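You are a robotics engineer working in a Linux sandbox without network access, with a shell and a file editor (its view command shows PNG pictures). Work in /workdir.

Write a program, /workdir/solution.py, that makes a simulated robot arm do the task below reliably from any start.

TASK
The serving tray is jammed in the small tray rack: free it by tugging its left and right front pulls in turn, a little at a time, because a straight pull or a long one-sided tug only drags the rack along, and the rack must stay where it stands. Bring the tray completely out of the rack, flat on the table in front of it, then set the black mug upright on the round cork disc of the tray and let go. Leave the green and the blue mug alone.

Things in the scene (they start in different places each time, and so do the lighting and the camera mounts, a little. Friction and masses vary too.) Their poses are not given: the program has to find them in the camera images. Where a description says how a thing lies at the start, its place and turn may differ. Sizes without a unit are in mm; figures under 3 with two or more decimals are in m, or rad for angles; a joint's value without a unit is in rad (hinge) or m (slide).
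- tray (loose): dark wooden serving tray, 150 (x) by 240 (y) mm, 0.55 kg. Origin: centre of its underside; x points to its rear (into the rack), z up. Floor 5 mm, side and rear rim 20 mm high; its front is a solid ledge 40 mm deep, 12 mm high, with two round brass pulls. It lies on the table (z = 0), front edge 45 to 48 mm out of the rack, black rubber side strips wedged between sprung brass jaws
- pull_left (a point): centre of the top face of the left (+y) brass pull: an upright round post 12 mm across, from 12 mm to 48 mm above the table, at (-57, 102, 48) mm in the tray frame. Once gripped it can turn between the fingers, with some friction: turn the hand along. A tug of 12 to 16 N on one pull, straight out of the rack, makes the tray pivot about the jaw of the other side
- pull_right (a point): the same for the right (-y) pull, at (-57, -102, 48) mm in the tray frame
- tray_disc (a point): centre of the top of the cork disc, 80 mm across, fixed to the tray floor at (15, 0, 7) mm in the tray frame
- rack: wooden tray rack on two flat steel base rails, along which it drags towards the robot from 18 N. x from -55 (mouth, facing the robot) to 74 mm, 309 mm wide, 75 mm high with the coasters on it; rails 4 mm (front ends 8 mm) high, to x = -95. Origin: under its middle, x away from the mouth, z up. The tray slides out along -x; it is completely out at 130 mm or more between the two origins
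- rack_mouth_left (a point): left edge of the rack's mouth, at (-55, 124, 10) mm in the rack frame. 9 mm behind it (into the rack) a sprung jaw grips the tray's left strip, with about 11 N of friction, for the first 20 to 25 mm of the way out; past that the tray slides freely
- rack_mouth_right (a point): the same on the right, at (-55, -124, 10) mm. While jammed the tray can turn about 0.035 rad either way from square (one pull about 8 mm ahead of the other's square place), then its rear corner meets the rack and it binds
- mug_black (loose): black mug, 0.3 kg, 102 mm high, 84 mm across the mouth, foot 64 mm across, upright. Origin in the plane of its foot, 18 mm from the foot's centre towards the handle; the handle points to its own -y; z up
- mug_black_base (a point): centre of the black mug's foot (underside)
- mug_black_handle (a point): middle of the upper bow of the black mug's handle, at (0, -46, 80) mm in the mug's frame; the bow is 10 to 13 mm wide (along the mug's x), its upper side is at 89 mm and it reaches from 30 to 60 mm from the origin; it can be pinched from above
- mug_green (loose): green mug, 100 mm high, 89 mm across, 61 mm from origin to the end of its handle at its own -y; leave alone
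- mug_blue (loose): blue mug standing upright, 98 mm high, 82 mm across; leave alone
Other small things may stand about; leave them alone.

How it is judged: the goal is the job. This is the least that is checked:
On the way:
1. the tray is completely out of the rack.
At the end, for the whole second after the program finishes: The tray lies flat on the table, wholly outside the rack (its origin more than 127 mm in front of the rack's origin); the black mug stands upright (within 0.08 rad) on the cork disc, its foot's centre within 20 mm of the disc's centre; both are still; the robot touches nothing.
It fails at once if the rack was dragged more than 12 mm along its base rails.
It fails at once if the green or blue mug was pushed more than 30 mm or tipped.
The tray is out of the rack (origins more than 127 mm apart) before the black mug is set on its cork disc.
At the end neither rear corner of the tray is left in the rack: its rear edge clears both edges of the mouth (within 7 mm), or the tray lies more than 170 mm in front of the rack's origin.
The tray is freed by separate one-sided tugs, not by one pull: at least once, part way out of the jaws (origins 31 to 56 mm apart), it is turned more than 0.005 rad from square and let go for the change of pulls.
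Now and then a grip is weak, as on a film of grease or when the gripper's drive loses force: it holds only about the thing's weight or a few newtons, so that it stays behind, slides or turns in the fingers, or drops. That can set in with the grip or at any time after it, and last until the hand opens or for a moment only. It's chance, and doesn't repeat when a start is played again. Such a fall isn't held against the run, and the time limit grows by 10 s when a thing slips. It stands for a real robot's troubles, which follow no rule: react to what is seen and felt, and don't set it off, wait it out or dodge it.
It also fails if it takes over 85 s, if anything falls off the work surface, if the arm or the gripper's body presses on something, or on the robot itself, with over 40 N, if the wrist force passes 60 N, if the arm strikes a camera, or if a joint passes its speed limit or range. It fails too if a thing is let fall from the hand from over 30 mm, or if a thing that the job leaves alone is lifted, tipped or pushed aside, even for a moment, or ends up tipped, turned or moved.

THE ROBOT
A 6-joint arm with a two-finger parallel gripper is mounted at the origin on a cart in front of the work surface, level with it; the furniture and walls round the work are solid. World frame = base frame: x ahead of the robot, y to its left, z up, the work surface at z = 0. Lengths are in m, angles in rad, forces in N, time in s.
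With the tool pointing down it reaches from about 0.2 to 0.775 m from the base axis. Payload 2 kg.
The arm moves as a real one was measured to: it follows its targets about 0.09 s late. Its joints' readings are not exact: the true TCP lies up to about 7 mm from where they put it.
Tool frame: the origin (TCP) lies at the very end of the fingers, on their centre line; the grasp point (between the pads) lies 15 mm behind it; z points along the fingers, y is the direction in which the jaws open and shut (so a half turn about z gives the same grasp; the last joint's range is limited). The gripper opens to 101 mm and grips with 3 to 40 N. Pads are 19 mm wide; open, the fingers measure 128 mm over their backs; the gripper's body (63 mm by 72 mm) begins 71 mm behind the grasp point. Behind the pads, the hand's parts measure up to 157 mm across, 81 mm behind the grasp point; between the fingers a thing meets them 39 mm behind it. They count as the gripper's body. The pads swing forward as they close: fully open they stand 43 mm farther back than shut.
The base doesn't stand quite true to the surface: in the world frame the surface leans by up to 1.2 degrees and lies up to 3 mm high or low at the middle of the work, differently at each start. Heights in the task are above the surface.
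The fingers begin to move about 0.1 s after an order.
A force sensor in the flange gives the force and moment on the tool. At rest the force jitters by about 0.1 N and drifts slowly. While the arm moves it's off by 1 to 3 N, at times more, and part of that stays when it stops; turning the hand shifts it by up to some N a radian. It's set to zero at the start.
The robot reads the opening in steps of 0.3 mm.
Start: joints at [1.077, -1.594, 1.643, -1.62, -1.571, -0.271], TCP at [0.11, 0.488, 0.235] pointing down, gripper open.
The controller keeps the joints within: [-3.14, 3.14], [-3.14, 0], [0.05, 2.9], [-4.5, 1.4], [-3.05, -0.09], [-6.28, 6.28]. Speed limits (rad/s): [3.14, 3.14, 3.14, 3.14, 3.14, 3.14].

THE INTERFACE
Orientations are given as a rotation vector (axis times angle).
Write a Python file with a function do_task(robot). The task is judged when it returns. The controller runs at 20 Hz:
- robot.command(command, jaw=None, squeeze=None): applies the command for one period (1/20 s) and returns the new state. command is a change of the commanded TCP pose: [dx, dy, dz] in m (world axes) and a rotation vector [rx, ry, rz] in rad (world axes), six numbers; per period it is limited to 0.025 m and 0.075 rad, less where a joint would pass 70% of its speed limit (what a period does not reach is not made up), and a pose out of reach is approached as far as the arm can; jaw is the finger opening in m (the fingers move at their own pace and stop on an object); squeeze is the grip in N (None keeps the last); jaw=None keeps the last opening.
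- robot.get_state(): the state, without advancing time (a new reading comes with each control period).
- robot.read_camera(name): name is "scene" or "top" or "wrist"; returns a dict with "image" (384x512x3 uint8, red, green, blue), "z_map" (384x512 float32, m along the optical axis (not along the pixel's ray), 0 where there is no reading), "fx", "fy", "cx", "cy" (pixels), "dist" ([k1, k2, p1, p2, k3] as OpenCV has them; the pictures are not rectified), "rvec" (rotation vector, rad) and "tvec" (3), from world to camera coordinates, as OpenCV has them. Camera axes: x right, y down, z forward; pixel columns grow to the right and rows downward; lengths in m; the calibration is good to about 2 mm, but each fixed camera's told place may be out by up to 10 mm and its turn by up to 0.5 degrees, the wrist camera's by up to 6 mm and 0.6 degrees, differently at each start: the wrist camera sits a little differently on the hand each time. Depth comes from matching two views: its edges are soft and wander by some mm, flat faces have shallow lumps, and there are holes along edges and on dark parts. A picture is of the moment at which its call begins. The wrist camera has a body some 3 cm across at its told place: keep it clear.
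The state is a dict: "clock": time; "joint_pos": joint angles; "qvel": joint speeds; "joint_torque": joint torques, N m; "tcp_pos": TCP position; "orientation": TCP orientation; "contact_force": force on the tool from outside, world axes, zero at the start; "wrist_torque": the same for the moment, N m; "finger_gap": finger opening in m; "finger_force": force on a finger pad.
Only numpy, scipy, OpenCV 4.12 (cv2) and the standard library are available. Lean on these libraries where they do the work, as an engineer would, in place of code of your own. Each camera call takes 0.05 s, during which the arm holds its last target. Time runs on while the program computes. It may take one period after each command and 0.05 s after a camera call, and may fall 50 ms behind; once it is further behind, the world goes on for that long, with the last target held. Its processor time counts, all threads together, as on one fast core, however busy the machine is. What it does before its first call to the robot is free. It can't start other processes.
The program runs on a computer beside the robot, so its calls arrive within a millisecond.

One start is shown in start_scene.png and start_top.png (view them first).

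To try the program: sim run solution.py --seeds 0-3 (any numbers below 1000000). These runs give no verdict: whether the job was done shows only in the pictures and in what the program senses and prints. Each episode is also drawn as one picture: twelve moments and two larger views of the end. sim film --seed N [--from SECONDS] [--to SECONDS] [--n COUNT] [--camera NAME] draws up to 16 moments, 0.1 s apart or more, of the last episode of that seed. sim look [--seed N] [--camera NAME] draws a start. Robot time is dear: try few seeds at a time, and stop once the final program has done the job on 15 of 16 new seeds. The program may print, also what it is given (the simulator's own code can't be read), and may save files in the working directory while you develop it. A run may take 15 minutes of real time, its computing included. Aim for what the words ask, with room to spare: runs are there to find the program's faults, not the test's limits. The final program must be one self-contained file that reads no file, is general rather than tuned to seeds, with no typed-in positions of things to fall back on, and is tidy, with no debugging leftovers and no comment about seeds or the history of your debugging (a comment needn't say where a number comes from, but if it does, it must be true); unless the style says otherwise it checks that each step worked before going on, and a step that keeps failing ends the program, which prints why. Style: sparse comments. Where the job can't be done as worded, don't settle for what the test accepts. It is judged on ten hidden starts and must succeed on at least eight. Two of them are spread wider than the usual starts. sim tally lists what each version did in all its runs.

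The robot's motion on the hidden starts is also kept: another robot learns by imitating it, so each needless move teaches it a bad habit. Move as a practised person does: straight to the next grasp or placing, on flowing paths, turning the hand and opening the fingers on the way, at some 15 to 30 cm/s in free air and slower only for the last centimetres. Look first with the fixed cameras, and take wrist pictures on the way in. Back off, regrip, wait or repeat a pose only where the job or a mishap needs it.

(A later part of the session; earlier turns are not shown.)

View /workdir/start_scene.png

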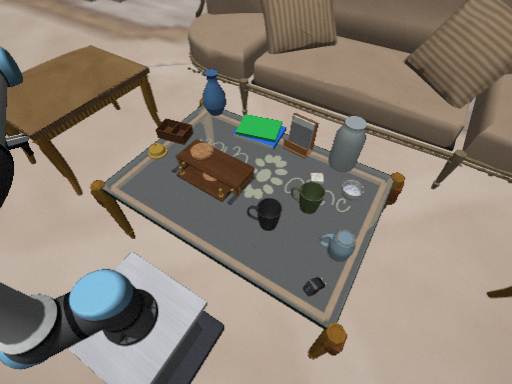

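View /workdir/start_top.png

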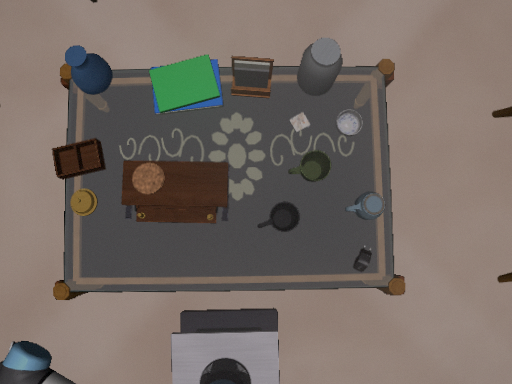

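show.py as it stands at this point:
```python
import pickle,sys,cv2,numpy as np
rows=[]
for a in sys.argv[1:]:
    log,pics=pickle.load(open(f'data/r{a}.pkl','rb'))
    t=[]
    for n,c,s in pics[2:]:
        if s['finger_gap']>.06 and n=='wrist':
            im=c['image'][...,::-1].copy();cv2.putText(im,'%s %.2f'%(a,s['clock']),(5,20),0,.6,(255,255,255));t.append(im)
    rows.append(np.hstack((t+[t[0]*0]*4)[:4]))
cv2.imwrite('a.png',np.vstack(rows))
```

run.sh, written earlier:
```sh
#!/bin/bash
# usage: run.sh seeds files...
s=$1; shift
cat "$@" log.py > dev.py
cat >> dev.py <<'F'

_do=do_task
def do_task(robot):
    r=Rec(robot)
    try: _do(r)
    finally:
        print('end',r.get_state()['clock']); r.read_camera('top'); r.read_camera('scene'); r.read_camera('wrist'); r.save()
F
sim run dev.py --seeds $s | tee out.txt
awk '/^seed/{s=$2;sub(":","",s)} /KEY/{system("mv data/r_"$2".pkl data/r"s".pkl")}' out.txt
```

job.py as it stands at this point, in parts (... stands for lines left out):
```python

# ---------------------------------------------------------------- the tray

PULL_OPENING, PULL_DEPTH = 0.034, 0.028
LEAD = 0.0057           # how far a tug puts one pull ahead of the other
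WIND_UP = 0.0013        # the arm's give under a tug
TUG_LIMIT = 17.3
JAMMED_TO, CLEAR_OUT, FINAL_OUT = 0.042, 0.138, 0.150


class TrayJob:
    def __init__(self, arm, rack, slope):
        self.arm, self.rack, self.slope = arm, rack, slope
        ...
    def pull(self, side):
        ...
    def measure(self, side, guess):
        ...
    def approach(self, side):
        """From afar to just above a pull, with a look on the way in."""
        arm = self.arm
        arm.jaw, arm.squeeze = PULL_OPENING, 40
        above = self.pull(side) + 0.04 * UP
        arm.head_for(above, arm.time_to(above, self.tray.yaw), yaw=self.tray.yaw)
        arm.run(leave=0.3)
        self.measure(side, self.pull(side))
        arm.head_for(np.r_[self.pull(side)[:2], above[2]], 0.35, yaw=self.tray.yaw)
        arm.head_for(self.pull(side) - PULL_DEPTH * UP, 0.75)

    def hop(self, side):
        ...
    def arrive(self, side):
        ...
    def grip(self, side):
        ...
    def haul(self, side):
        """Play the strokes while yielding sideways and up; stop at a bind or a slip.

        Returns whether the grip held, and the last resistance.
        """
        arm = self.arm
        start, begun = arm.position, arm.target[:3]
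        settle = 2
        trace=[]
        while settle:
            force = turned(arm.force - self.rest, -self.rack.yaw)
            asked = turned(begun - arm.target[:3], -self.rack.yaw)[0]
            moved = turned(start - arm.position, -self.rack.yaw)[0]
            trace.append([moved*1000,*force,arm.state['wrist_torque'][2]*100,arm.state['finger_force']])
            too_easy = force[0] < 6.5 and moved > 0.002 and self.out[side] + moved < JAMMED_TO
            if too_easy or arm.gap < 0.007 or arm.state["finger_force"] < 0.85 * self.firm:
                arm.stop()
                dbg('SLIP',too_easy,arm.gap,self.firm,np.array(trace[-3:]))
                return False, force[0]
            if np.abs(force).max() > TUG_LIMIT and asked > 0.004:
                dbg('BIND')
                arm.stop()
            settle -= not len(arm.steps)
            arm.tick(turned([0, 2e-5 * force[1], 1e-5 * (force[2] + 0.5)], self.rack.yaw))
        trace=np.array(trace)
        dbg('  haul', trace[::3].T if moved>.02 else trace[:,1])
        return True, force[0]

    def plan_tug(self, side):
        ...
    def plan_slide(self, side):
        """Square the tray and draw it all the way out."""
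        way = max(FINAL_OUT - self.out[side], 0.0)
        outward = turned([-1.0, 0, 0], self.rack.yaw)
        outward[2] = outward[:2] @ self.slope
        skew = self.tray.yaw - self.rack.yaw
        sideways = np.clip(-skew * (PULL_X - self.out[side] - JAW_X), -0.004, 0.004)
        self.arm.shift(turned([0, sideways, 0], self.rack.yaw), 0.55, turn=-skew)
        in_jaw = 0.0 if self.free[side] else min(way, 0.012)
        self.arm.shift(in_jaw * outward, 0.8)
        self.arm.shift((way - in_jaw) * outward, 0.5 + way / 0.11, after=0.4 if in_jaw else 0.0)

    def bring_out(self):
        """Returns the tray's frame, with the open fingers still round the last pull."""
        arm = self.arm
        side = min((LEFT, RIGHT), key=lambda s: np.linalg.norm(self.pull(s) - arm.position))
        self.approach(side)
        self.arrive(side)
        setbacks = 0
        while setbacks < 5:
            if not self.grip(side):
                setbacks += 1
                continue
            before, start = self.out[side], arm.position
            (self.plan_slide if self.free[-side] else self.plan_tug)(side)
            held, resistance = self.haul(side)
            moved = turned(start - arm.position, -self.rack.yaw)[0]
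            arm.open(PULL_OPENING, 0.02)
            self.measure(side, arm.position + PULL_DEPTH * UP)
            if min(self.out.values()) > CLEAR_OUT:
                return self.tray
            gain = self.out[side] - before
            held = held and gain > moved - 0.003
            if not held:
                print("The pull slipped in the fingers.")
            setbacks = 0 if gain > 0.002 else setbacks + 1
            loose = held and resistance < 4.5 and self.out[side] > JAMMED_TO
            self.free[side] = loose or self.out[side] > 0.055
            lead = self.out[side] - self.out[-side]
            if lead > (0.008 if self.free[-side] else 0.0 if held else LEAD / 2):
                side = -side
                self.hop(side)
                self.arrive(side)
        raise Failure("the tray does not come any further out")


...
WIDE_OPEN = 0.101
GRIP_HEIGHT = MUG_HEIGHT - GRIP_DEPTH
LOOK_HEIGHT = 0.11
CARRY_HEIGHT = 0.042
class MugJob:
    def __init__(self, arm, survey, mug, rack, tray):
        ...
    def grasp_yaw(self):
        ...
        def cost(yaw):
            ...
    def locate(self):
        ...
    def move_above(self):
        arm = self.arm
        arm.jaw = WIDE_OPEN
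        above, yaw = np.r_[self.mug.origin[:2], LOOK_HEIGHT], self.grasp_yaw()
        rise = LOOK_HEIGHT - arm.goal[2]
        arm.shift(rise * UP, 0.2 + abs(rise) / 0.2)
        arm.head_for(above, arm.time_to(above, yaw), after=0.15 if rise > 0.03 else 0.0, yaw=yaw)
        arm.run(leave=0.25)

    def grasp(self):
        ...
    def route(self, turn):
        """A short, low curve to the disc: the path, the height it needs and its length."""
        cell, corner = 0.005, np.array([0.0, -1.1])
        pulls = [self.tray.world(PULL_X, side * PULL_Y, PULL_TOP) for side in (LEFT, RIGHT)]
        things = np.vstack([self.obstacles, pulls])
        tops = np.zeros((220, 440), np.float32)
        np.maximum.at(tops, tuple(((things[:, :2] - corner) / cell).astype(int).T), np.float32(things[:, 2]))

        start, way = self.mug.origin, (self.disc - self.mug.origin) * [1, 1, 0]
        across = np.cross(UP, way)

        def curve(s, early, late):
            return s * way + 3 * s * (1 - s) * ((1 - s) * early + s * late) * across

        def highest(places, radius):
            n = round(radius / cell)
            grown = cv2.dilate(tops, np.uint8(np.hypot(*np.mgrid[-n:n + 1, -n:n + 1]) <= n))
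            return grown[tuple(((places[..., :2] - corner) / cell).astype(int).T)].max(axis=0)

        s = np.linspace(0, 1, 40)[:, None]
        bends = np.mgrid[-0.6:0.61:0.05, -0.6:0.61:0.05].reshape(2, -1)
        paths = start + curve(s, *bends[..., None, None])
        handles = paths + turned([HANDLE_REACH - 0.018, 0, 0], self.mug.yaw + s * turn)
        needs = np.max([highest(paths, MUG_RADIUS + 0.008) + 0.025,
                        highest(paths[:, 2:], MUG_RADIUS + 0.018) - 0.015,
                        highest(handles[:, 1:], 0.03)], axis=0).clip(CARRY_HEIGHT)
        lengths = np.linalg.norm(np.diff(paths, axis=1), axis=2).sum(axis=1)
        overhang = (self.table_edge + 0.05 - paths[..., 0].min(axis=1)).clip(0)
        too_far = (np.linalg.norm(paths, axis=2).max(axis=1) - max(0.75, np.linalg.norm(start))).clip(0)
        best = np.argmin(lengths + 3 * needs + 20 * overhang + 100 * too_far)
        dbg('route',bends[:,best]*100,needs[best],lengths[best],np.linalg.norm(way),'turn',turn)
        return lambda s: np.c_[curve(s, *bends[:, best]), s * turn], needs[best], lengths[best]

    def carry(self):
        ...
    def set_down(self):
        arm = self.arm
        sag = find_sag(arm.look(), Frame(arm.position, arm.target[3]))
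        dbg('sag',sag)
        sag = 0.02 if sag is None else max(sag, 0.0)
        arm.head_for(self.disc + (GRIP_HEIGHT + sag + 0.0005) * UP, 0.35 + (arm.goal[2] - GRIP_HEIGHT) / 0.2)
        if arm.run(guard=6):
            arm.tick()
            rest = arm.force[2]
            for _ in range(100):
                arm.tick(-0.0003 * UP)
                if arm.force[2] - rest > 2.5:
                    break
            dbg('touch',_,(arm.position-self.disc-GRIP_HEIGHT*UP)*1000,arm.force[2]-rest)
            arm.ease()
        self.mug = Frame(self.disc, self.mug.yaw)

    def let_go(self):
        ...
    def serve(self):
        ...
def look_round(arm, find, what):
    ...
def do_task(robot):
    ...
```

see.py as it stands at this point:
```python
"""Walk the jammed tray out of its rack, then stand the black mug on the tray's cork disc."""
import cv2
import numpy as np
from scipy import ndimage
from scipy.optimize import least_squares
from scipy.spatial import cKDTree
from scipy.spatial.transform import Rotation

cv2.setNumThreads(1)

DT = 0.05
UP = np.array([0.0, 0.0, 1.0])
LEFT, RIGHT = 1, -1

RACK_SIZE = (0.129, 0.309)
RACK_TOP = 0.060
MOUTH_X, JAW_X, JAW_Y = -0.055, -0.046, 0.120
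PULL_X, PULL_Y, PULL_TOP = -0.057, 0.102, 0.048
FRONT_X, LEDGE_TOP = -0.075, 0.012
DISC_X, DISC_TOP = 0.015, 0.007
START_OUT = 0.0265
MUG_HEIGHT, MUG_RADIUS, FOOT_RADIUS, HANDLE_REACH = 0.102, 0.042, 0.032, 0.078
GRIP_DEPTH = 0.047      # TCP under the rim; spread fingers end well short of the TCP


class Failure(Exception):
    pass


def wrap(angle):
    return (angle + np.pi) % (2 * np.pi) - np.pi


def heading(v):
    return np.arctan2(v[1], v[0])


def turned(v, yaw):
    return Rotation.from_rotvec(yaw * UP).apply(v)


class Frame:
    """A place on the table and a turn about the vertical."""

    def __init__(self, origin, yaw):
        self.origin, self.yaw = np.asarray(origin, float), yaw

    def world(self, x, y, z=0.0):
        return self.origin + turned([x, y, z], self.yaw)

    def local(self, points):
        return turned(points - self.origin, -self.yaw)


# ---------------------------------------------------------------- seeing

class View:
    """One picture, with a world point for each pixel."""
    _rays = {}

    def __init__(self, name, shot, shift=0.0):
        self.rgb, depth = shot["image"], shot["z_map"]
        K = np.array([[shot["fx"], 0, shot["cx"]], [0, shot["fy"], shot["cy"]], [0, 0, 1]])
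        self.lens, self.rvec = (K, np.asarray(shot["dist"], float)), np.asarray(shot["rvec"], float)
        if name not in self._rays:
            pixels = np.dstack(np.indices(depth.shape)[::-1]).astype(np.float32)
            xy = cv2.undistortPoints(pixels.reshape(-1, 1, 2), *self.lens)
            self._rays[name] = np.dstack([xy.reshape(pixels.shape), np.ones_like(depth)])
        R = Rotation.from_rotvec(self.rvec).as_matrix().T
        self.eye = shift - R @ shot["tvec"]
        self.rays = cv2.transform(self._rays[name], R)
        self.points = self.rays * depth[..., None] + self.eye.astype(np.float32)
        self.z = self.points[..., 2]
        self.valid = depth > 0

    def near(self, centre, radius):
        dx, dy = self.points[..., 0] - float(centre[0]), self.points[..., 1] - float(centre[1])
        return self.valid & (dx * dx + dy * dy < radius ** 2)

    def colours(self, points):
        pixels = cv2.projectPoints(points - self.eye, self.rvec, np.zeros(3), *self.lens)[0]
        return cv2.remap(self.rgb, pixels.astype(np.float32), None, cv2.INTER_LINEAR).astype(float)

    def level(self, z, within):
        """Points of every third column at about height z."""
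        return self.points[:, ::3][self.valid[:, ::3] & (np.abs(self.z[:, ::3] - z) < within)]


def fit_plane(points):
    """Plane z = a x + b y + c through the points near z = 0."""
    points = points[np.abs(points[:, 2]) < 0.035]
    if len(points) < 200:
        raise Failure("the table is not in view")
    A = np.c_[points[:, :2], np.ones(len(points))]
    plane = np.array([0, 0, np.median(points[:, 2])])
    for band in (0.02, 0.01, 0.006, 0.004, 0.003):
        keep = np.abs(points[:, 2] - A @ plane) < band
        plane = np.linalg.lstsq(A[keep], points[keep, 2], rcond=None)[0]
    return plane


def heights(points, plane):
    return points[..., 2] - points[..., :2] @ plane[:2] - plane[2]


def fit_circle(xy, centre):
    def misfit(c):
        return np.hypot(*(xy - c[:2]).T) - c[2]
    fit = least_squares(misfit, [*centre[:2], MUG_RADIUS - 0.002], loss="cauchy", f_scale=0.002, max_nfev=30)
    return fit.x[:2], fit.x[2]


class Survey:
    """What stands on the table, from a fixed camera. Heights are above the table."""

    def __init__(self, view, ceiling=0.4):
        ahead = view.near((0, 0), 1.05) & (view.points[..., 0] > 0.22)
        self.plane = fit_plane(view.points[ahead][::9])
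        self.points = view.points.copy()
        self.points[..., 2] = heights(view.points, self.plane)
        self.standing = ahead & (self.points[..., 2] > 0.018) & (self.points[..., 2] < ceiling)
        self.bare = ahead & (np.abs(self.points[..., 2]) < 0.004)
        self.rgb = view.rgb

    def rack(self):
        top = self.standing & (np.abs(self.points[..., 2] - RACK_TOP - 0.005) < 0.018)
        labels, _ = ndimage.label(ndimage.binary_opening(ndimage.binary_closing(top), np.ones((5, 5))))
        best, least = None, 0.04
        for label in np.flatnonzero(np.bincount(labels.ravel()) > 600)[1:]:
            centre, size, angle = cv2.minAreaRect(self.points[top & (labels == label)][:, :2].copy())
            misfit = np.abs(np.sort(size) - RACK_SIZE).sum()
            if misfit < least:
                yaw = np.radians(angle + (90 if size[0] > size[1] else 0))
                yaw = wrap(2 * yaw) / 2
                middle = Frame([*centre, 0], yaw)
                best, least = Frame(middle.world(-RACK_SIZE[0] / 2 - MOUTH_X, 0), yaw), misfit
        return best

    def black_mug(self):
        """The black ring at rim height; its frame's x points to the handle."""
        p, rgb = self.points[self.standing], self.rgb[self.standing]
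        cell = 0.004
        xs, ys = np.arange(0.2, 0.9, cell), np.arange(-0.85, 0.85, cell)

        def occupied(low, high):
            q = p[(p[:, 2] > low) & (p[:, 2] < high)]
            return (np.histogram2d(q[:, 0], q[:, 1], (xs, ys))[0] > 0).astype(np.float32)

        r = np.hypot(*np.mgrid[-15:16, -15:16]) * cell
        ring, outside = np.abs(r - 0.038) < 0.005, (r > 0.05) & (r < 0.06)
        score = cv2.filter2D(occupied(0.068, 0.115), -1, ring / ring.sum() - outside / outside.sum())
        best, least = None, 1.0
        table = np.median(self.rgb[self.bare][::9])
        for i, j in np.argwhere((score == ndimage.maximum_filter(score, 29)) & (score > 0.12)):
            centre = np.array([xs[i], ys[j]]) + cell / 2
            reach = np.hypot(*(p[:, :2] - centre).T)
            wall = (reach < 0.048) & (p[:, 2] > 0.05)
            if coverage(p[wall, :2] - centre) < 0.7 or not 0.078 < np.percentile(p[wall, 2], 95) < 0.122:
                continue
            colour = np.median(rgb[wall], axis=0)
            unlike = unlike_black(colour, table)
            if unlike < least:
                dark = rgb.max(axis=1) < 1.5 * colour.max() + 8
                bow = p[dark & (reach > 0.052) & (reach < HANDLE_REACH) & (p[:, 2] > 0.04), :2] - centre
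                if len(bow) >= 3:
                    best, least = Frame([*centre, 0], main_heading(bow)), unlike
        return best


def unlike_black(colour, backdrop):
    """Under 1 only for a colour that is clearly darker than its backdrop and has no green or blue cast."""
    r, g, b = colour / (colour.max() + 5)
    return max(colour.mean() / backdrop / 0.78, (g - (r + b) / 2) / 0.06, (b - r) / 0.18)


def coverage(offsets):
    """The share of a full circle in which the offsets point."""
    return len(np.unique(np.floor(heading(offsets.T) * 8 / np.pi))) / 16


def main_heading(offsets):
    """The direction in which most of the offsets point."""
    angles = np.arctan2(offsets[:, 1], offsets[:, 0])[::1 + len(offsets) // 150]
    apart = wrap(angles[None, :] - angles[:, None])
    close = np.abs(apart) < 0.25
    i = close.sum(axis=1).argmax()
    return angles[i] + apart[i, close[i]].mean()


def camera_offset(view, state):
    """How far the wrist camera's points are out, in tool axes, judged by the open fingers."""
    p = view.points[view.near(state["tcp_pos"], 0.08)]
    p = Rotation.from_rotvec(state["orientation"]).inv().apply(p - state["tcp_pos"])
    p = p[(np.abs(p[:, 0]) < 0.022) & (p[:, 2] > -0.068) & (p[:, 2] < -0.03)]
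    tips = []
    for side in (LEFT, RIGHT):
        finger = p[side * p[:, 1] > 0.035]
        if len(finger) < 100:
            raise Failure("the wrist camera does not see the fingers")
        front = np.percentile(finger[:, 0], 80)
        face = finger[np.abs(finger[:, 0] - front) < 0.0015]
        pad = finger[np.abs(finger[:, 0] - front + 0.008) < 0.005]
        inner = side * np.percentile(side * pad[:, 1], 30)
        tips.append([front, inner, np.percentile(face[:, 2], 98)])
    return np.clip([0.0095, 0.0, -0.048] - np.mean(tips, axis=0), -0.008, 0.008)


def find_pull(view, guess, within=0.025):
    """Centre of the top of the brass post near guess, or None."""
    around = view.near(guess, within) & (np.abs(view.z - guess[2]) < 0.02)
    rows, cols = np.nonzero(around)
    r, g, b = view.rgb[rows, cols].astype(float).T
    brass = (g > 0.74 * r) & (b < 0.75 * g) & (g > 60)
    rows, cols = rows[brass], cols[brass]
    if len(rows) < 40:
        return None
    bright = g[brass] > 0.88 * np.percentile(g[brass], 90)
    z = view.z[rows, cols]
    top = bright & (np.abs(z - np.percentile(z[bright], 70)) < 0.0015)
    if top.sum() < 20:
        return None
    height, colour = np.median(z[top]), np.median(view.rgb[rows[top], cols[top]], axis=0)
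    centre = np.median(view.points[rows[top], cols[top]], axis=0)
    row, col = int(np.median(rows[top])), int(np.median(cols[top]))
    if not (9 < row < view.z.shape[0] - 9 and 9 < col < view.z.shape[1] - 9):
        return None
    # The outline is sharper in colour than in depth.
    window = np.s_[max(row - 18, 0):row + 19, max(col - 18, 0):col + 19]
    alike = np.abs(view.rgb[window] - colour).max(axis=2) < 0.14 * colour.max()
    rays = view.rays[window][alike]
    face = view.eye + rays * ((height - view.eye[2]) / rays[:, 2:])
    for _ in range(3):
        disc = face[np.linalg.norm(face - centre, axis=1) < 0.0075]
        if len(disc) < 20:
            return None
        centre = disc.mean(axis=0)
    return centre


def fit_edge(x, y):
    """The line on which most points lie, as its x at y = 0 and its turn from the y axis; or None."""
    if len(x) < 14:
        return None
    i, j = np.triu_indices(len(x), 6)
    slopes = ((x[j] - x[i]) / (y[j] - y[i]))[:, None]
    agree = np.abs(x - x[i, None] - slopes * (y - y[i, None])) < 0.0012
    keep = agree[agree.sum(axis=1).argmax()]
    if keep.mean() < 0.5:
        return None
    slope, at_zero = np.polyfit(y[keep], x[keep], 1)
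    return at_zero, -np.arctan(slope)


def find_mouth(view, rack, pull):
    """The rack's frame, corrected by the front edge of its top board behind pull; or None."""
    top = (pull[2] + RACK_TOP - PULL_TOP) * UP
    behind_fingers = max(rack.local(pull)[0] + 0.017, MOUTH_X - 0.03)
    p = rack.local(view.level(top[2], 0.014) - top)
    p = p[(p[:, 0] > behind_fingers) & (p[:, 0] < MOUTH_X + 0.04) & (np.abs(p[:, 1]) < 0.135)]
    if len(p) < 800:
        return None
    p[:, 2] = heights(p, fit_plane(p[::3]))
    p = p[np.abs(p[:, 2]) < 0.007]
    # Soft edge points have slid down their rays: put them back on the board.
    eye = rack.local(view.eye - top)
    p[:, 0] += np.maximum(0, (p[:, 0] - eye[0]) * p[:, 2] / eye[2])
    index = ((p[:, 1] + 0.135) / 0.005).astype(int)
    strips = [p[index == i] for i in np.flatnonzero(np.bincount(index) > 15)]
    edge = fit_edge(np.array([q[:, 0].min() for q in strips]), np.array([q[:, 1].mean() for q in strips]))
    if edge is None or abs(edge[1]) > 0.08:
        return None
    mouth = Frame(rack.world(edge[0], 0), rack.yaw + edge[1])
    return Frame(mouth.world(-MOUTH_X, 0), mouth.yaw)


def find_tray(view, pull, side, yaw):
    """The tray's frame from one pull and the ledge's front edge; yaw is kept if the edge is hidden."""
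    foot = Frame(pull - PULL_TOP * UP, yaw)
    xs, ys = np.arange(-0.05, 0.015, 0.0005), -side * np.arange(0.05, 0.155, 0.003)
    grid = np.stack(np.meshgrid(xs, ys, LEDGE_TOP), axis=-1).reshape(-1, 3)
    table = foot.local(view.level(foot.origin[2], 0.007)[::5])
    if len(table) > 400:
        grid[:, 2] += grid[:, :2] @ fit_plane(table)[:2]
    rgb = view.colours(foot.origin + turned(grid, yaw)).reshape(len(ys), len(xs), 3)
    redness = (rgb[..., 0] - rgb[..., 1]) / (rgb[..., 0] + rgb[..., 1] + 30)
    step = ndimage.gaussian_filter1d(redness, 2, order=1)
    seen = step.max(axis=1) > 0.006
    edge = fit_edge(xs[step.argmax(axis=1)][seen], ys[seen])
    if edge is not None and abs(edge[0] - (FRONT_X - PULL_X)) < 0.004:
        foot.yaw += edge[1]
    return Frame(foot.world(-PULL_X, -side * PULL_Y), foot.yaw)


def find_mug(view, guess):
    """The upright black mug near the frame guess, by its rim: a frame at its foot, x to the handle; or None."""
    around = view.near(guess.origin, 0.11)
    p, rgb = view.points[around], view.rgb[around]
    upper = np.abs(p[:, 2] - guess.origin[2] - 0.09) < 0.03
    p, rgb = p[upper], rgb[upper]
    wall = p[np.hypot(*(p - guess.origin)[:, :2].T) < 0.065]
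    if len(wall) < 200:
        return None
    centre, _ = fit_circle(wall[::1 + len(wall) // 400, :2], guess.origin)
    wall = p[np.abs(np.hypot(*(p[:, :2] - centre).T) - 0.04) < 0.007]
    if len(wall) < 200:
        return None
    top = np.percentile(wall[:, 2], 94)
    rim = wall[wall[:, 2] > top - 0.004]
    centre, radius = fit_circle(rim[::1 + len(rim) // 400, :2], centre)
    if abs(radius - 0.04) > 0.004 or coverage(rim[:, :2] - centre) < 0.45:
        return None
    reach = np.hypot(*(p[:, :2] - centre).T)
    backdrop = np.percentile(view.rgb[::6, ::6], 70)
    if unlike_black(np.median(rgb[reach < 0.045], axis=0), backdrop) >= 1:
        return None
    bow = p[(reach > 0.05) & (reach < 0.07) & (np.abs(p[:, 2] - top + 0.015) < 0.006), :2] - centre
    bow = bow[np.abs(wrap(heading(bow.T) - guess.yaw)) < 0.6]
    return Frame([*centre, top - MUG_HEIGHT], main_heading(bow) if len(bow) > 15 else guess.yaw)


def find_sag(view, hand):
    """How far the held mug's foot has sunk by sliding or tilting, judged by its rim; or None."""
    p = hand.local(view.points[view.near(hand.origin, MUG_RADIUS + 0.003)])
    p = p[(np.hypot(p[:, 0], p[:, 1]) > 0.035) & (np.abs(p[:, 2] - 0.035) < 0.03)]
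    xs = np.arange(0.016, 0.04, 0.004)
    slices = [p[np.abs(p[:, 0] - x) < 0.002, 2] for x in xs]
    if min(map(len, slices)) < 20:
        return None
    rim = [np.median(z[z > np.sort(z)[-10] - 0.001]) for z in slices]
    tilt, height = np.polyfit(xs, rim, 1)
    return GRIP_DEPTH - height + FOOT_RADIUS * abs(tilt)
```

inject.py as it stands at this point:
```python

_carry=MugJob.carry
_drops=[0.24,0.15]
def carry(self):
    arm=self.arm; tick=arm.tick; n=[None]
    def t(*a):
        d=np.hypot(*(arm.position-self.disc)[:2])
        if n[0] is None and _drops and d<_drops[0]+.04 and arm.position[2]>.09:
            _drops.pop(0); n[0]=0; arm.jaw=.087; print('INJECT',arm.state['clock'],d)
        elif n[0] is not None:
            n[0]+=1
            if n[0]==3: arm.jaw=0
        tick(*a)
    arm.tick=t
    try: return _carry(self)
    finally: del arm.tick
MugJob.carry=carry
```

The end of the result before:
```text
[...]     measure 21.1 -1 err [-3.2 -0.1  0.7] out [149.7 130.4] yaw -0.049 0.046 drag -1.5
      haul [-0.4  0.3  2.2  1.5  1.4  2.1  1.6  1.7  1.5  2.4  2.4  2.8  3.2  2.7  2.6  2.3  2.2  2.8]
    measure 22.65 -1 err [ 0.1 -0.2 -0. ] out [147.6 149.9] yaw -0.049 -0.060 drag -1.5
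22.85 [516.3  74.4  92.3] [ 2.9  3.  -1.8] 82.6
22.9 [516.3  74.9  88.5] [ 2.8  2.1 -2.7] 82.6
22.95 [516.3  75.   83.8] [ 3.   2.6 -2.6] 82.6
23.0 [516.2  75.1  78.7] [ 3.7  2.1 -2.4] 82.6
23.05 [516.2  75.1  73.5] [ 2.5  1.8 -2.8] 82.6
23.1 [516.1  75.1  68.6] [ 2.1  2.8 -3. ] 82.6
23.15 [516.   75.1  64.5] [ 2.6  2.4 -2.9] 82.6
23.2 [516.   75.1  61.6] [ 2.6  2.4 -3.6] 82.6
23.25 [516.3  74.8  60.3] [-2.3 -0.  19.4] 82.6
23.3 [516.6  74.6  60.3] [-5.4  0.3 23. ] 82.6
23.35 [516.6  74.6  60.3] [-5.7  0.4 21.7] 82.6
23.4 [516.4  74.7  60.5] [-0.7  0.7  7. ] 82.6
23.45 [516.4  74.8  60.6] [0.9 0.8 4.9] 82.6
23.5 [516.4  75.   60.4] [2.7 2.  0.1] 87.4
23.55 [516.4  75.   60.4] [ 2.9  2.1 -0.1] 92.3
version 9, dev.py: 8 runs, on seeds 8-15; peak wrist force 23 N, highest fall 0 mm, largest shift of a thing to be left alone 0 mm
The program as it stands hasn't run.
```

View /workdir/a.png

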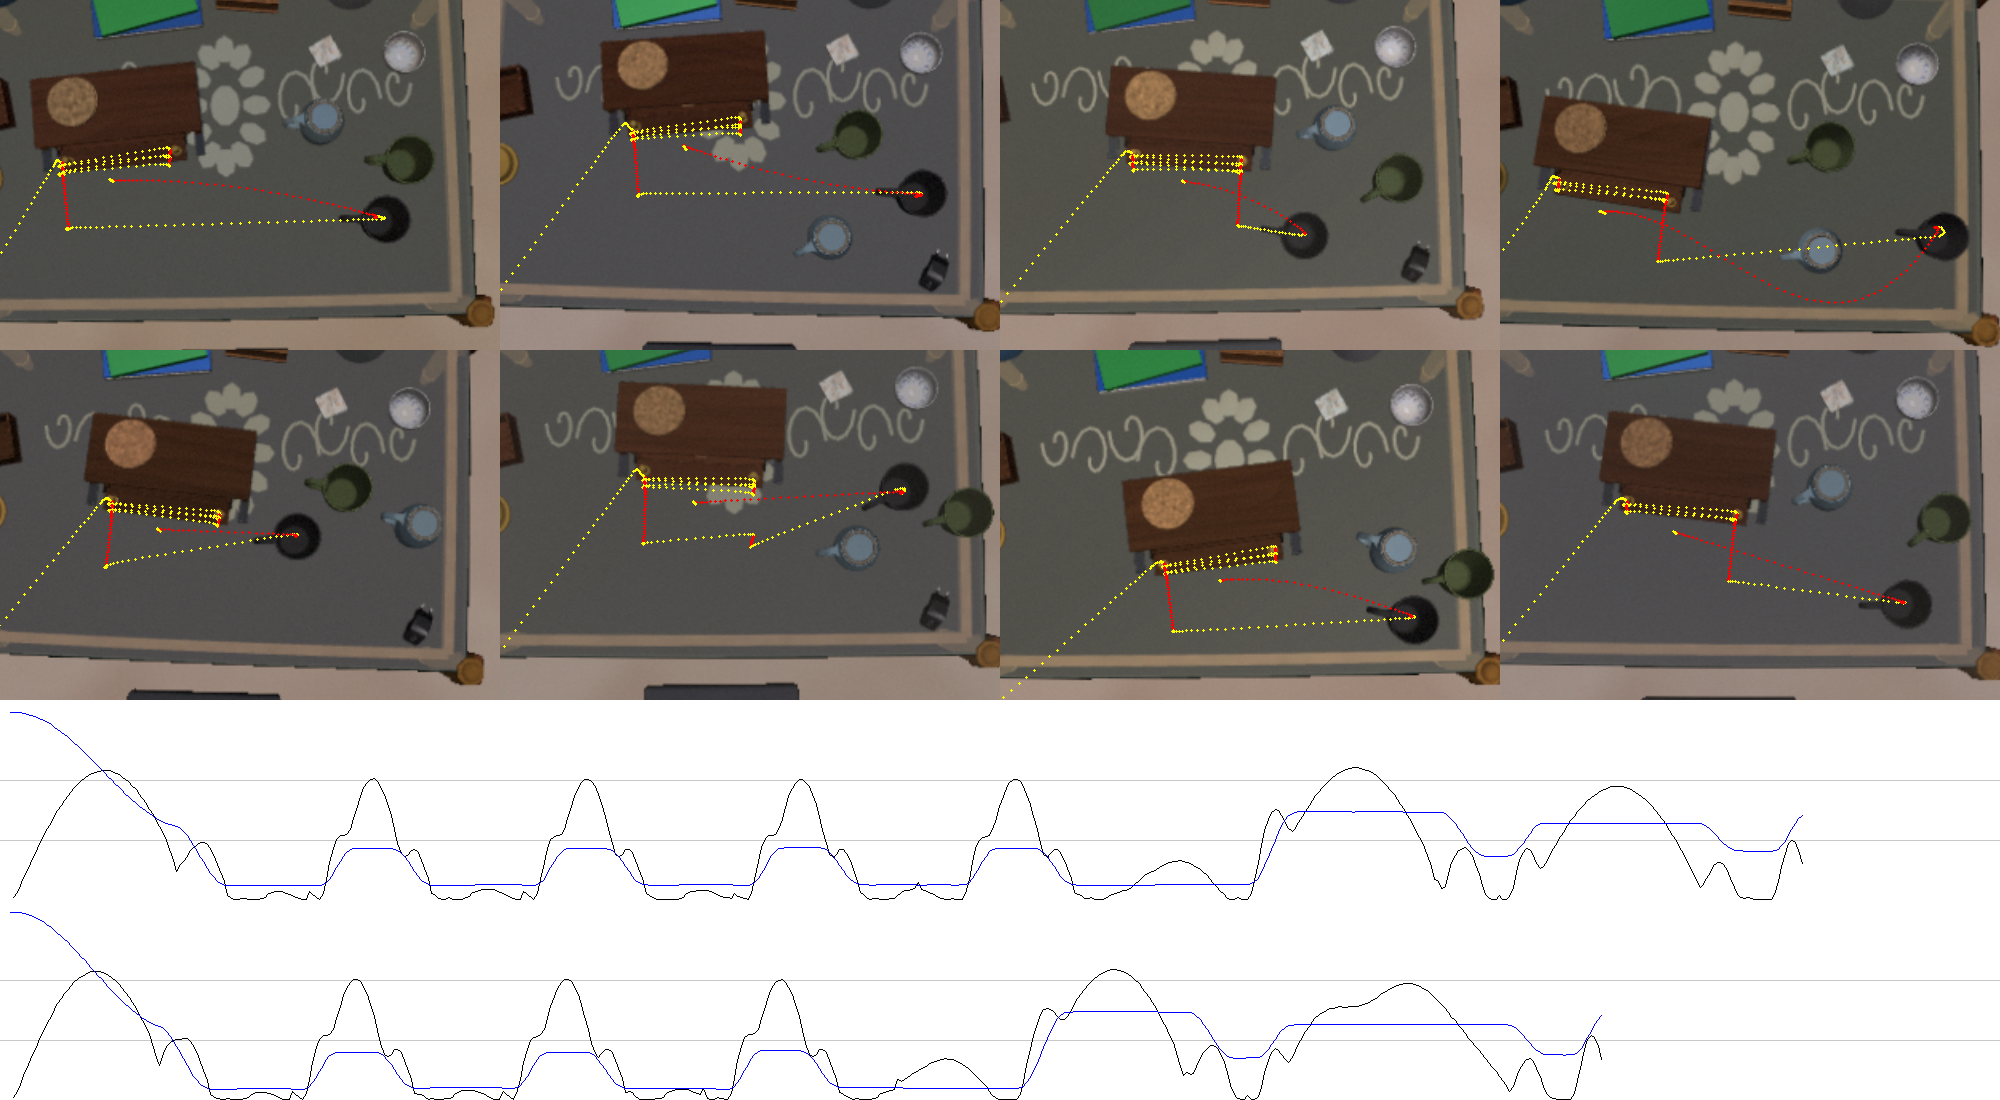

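```bash
cd /workdir; python3 - <<'E'
s=open('job.py').read()
def rep(a,b):
    global s
    assert a in s,a
    s=s.replace(a,b)
rep("TUG_LIMIT = 17.3","LOOSE_FORCE, TUG_LIMIT = 6.5, 17.3")
rep("force[0] < 6.5","force[0] < LOOSE_FORCE");rep("resistance < 4.5","resistance < LOOSE_FORCE")
rep("1e-5 * (force[2] + 0.5)","1.3e-5 * (force[2] + 1.5)")
rep("outward[2] = outward[:2] @ self.slope","outward[2] = outward[:2] @ self.slope + 0.004       # pressed down, the tray would slew")
rep("sag + 0.0005","sag + 0.002");rep("arm.tick(-0.0003 * UP)","arm.tick(-0.0004 * UP)");rep("range(100)","range(80)")
rep("self.table_edge + 0.05","self.table_edge + 0.06")
rep('''        arm.jaw = WIDE_OPEN
        above, yaw''','''        above, yaw''')
rep('''        arm.head_for(above, arm.time_to(above, yaw), after=0.15 if rise > 0.03 else 0.0, yaw=yaw)
''','''        arm.head_for(above, arm.time_to(above, yaw), after=0.25 if rise > 0.03 else 0.0, yaw=yaw)
        while arm.target[2] < LOOK_HEIGHT - 0.04:
            arm.tick()
        arm.jaw = WIDE_OPEN
''')
rep('''        np.maximum.at(tops, tuple(((things[:, :2] - corner) / cell).astype(int).T), np.float32(things[:, 2]))

''','')
rep('''        def curve(s''','''        def cells(places):
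            return tuple(((places[..., :2] - corner) / cell).astype(int).clip(0, np.array(tops.shape) - 1).T)

        def curve(s''')
rep("grown[tuple(((places[..., :2] - corner) / cell).astype(int).T)]","grown[cells(places)]")
rep("        s = np.linspace(0, 1, 40)","        np.maximum.at(tops, cells(things), np.float32(things[:, 2]))\n        s = np.linspace(0, 1, 40)")
rep('"""From afar to just above a pull, with a look on the way in."""','"""Head for a pull from afar, with a look on the way in."""')
open('job.py','w').write(s)
s=open('see.py').read()
rep("RACK_TOP - 0.005) < 0.018","RACK_TOP - 0.007) < 0.016")
open('see.py','w').write(s)
s=open('inject.py').read()
rep("_drops=[0.24,0.15]","_drops=[(9,.058),(.025,.085)]");rep("d<_drops[0]+.04 and arm.position[2]>.09","d<_drops[0][0] and arm.position[2]-self.mug.origin[2]>_drops[0][1]")
open('inject.py','w').write(s)
import numpy as np
from scipy.spatial import cKDTree
print(cKDTree(np.zeros((0,3))).query(np.ones((2,3))))
E
./run.sh 5,9 see.py arm.py job.py inject.py | grep -v -e measure -e haul -e '^     \[' | cut -c1-200; grep 'out \[1[0-9][0-9]' out.txt; python3 show.py 5 9
```

View /workdir/a.png

```text
(array([inf, inf]), array([0, 0]))
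seed 5: ran (37.05 s)
  peaks (forces smoothed over 0.04 s; joint_speed as a share of its limit): {'wrist_N': 16.75, 'joint_speed': 0.57}
  printed:
    SLIP False 0.006791999999999999 34.15313193574548 [[  6.1   7.6  -3.7   0.2  -9.3  34.3]
    The pull slipped in the fingers.
    SLIP False 0.0059429999999999995 34.090851126238704 [[  6.1   9.3  -5.3  -0.7 -11.5  34.3]
    The pull slipped in the fingers.
    locate 25.65 (array([ 7. ,  2.2, -5.8]), array([ 377. , -281.8,   -5.8]), 0.05493951156035992)
    grasp 0.08207 17.81999328659367 [0.  1.4 8.7]
    route [0. 0.] 0.042 0.40794631647661805 0.4079463164766179 turn 0.0
    INJECT 26.95 0.4076218320586993
    The mug slipped out of the fingers.
    [[82.1, 81.8, 81.8, 81.8, 81.8, 81.8, 86.3, 86.9, 86.9, 82.1, 75.8], [18.8, 26.0, 25.9, 25.9, 25.9, 25.9, 0.0, 0.0, 0.0, 0.0, 0.0], [6.8, -3.7, -4.6, -3.6, -3.8, -4.3, 0.0, 0.1, 0.8, 0.5, 0.4]]
    locate 27.8 (array([ 0.1, -1.1, -0.1]), array([ 376.9, -282.6,   -5.9]), -0.006823292255512703)
    MISS [ -58.2 -404.6  -13.2]
    locate 28.0 (array([ 0. , -0.2,  0.1]), array([ 377. , -282.8,   -5.9]), 0.002414950324343801)
    grasp 0.081787 17.889928161457647 [-0.2  1.1  7.8]
    route [0. 0.] 0.042 0.40892599575244576 0.40892599575244587 turn 0.0
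    INJECT 31.4 0.020911426278569564
    carry [81.8 25.8 -4.1] [81.8 25.8 -1.4]
    sag 0.0001353551884452744
    touch 53 [  0.1   0.  -18.8] 2.8944469727011413
    locate 35.55 (array([-1. , -3.7,  0.9]), array([434.1, 118.3,   8.2]), 0.00822920539715244)
    MISS [-1.  -3.7  0.9]
    Done: the tray is out and the black mug stands on its disc.
    end 35.6
    KEY 754248
seed 9: ran (40.9 s)
  peaks (forces smoothed over 0.04 s; joint_speed as a share of its limit): {'wrist_N': 14.92, 'joint_speed': 0.4}
  printed:
    locate 21.1 (array([-4.2,  2.8, -0.6]), array([ 501.8, -373.2,   -0.6]), -0.0022761855204811443)
    grasp 0.081787 20.0114194852722 [-1.2  0.   5.5]
    route [5. 5.] 0.0700269 0.43184274153568036 0.4302358081524318 turn 0.0
    INJECT 22.4 0.42992183791480276
    The mug slipped out of the fingers.
    [[81.8, 81.8, 81.8, 81.8, 81.8, 81.8, 86.3, 86.9, 86.9, 82.1, 75.8, 69.3], [20.3, 25.8, 25.7, 25.7, 25.7, 25.7, 0.0, 0.0, 0.0, 0.0, 0.0, 0.0], [3.9, -5.0, -5.0, -4.4, -4.4, -5.0, -0.5, -0.9, -1.0,
    locate 23.3 (array([ 3.2, -5.6,  0.1]), array([ 504.7, -378.5,   -0.4]), -0.15636583312732433)
    MISS [ -79.8 -427.5   -4.5]
    locate 23.5 (array([-0. , -0.2, -0.1]), array([ 504.7, -378.7,   -0.5]), 0.0004227684362745343)
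    grasp 0.081504 21.30066091612207 [-1.5 -0.3  4.3]
    route [5. 5.] 0.0700269 0.4366438784627702 0.4350190795315719 turn 0.0
    INJECT 27.15 0.019806604625646426
    carry [81.5 25.4 -4.9] [81.5 25.4 -2.3]
    sag -9.713883264971163e-05
    touch 79 [  0.    0.  -29.4] 0.5786206549034898
    locate 32.75 (array([46.4, 47.3,  2.5]), array([630.9,  96.3,   6.5]), -0.47563935986715944)
    MISS [46.4 47.3  2.5]
    locate 33.1 (array([0.2, 0.6, 0.5]), array([631.1,  96.9,   7. ]), 0.0)
    grasp 0.082353 17.996164610792107 [-2.4 -1.4  8.2]
    route [0. 0.] 0.090101555 0.06686188505177185 0.06686188505177185 turn 0.1474108555013648
    carry [81.8 25.  -5.3] [81.8 25.2 -2.4]
    sag 0.022406333868656293
    touch 44 [-0.1  0.1  6.9] 3.9985611941606907
    locate 39.1 None
    locate 39.3 None
    Stopped: the fixed cameras do not see the black mug standing upright.
    end 39.45
    KEY 721452
seed 5 drawn, picture: /workdir/pics/film_32_5.png
seed 9 drawn, picture: /workdir/pics/film_32_9.png
2 run
    measure 24.0 -1 err [ 0.4 -0.5 -1.5] out [141.9 149.6] yaw -0.044 -0.082 drag 0.1
    measure 18.55 1 err [-0.1  0.  -0.1] out [150.1 143.3] yaw 0.096 0.129 drag 0.8
```

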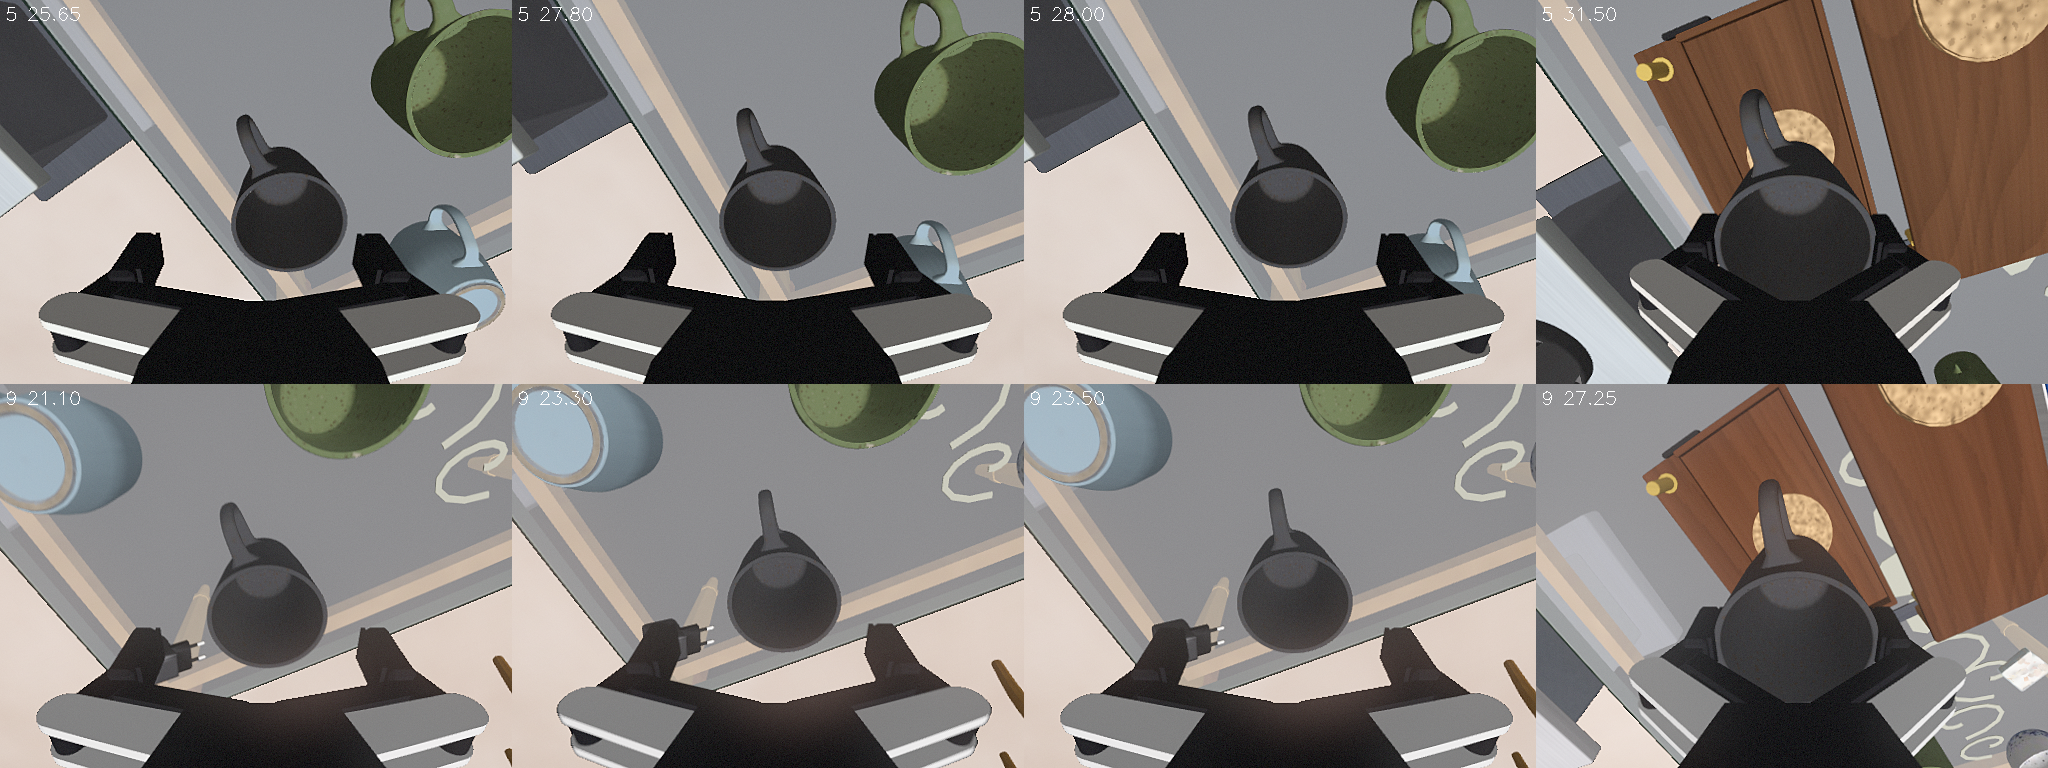

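```bash
cd /workdir; awk '/^seed 5:/{p=1} /locate/{p=0} p' out.txt | cut -c1-150; sim film --seed 9 --from 32.7 --to 40 --n 8 --camera wrist; python3 - <<'E'
import pickle,numpy as np
np.set_printoptions(precision=1,suppress=True)
log,_=pickle.load(open('/workdir/data/r5.pkl','rb'))
k=[i for i,l in enumerate(log) if l['finger_gap']<.007][0]
for l in log[k-14:k+4]: print(l['clock'],l['tcp_pos']*1000,l['contact_force'],l['wrist_torque']*100,round(l['finger_gap']*1000,1),round(l['finger_force'],1))
E
```

```text
seed 5: ran (37.05 s)
  peaks (forces smoothed over 0.04 s; joint_speed as a share of its limit): {'wrist_N': 16.75, 'joint_speed': 0.57}
  printed:
    measure 2.2 1 err [-4.9  2.9  2.9] out [25.3 26.5] yaw -0.044 -0.060 drag -0.0
    measure 2.95 1 err [-0.  -0.4  0.3] out [26.3 26.5] yaw -0.050 -0.060 drag -0.4
      haul [-3.  -2.5  0.   3.3  6.9 12.2 11.5 11.4 12.3 11.9 12.4 12.1 13.1 13.5]
    measure 4.3 1 err [ 2.3 -0.3  0.5] out [31.3 26.5] yaw -0.049 -0.035 drag -0.1
    measure 5.9 -1 err [-1.2  0.5 -3.8] out [31.3 29.5] yaw -0.041 -0.035 drag -0.0
      haul [-4.8 -4.1 -0.8  2.8  8.7 11.4 11.6 12.7 12.7 13.4 12.7 13.9 13.4 13.2 13.6]
    measure 7.35 -1 err [ 2.4 -0.1  1.1] out [31.3 36.4] yaw -0.042 -0.067 drag 0.1
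    measure 8.95 1 err [ 0.9 -0.5  0.1] out [32.1 36.4] yaw -0.050 -0.070 drag -0.1
      haul [-2.2 -2.2 -0.7  1.9  6.9 10.8 10.5 10.7 11.  10.8 10.9 11.4 11.3 11.4 11.3 11.7 11.5]
    measure 10.45 1 err [ 2.2 -0.2  1.3] out [41.7 36.4] yaw -0.045 -0.024 drag -0.4
    measure 12.05 -1 err [-0.8  0.6 -0. ] out [41.7 37.3] yaw -0.044 -0.022 drag -0.1
    SLIP False 0.006791999999999999 34.15313193574548 [[  6.1   7.6  -3.7   0.2  -9.3  34.3]
     [  7.3   5.6  -3.2   1.3 -11.5  34.2]
     [  9.5 -14.9  -2.6   2.7 -21.2  26.3]]
    measure 13.4 -1 err [15.9 -3.3 -0.3] out [41.7 32. ] yaw -0.047 -0.001 drag 0.0
    The pull slipped in the fingers.
    SLIP False 0.0059429999999999995 34.090851126238704 [[  6.1   9.3  -5.3  -0.7 -11.5  34.3]
     [  7.5   7.2  -5.8   1.2 -13.9  34.2]
     [ 10.5 -22.4 -10.5   2.7 -33.3  27.4]]
    measure 15.0 -1 err [14.5 -3.6 -0.9] out [41.7 29.8] yaw -0.046 0.011 drag 0.0
    The pull slipped in the fingers.
      haul [-3.4 -3.4 -1.5  1.6  5.7  8.5 10.1 10.9 11.6 12.1 12.9 12.9 13.1 13.4 13.6 14.3 14.4 14.2 15.6]
    measure 16.85 -1 err [2.2 0.2 1.3] out [41.7 43. ] yaw -0.046 -0.050 drag -0.1
    measure 18.45 1 err [ 0.8 -0.5 -0.7] out [42.3 43. ] yaw -0.047 -0.052 drag -0.1
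      haul [-1.4 -1.4 -0.3  2.2  6.6 11.5 11.2 10.6 10.8  4.   2.8  3.3  3.4  4.1]
    measure 19.8 1 err [ 0.4  0.7 -0.3] out [50. 43.] yaw -0.043 -0.021 drag -0.2
    measure 21.4 -1 err [ 0.1  0.5 -0.4] out [49.5 44.1] yaw -0.044 -0.018 drag 0.1
      haul [[  0.    0.2   1.3   5.5  10.5  19.1  30.2  43.5  58.4  73.4  86.8  97.3 103.8]
     [ -2.3   1.7   7.7   0.4   0.6   1.1   1.7   0.9   1.2   0.9   0.7   0.7   0.4]
     [  1.4   0.3   1.3  -0.2   0.9   1.6   1.5   1.5   1.1   2.    0.5   0.4  -0.3]
     [  5.2   1.5  -2.   -1.4  -2.   -1.5  -1.9  -1.6  -2.6  -1.8  -1.3  -1.7  -1.8]
     [-14.6  -9.6  -9.6 -23.  -26.5 -24.7 -23.5 -20.4 -18.6 -21.3 -32.5 -33.9 -35.2]
     [ 34.   34.2  34.7  35.   34.9  34.9  34.9  34.9  34.9  34.9  34.9  34.9  34.9]]
    measure 24.0 -1 err [ 0.4 -0.5 -1.5] out [141.9 149.6] yaw -0.044 -0.082 drag 0.1
picture: /workdir/pics/part_3_9.png
12.4 [467.2  18.7  20.9] [ 2.4 -2.5  2.6] [ 35.4  49.2 -13.7] 10.8 21.5
12.45 [467.1  18.8  20.9] [ 3.1 -2.2  3. ] [ 33.2  32.6 -14.5] 9.9 34.2
12.5 [467.1  18.8  20.9] [ 3. -2.  3.] [ 33.6  33.3 -14.8] 9.9 34.2
12.55 [467.1  18.8  21. ] [ 3.1 -2.2  2.7] [ 33.7  26.4 -12.8] 9.9 34.2
12.6 [467.1  18.8  21. ] [ 5.6 -2.2  0.2] [ 22.  -41.5  -9.6] 9.9 34.4
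12.65 [467.   18.9  21. ] [ 8.5 -2.7 -1.5] [  16.6 -129.5   -6. ] 9.9 34.5
12.7 [466.7  18.9  21.1] [10.  -2.7 -2.2] [   6.9 -181.3   -6.4] 9.6 34.5
12.75 [466.2  19.   21.2] [10.2 -2.7 -2.2] [  -3.9 -199.2   -6.4] 9.6 34.5
12.8 [465.4  19.2  21.3] [11.2 -3.8  0. ] [ -26.2 -217.7   -7.4] 9.6 34.6
12.85 [464.5  19.3  21.4] [12.2 -4.3 -0. ] [ -51.5 -245.    -8.2] 9.6 34.4
12.9 [463.4  19.5  21.5] [12.5 -4.9 -0.4] [ -72.5 -257.7  -10.4] 9.6 34.4
12.95 [462.3  19.6  21.6] [12.7 -5.8  0.2] [ -89.7 -262.2   -9.8] 9.6 34.3
13.0 [461.1  19.8  21.7] [12.2 -6.3  0.1] [-105.2 -261.1   -9.3] 9.6 34.3
13.05 [459.9  20.   21.7] [10.2 -5.8  1.2] [-110.2 -191.6  -11.5] 9.6 34.2
13.1 [457.7  20.3  21.3] [-10.2  -4.2   2.6] [-93.2 507.7 -21.2] 6.8 26.3
13.15 [456.5  20.8  21. ] [ 4.9 -2.9 -0.5] [-19.2 -33.7 -12.2] 0.3 0.0
13.2 [456.4  20.9  21.2] [ 5.7 -2.4 -0.5] [-14.9 -35.9 -15.1] 0.0 0.0
13.25 [456.3  21.   21.2] [ 5.6 -2.9 -0.1] [-16.7 -36.3 -13.3] 5.1 0.0
```

View /workdir/pics/part_3_9.png

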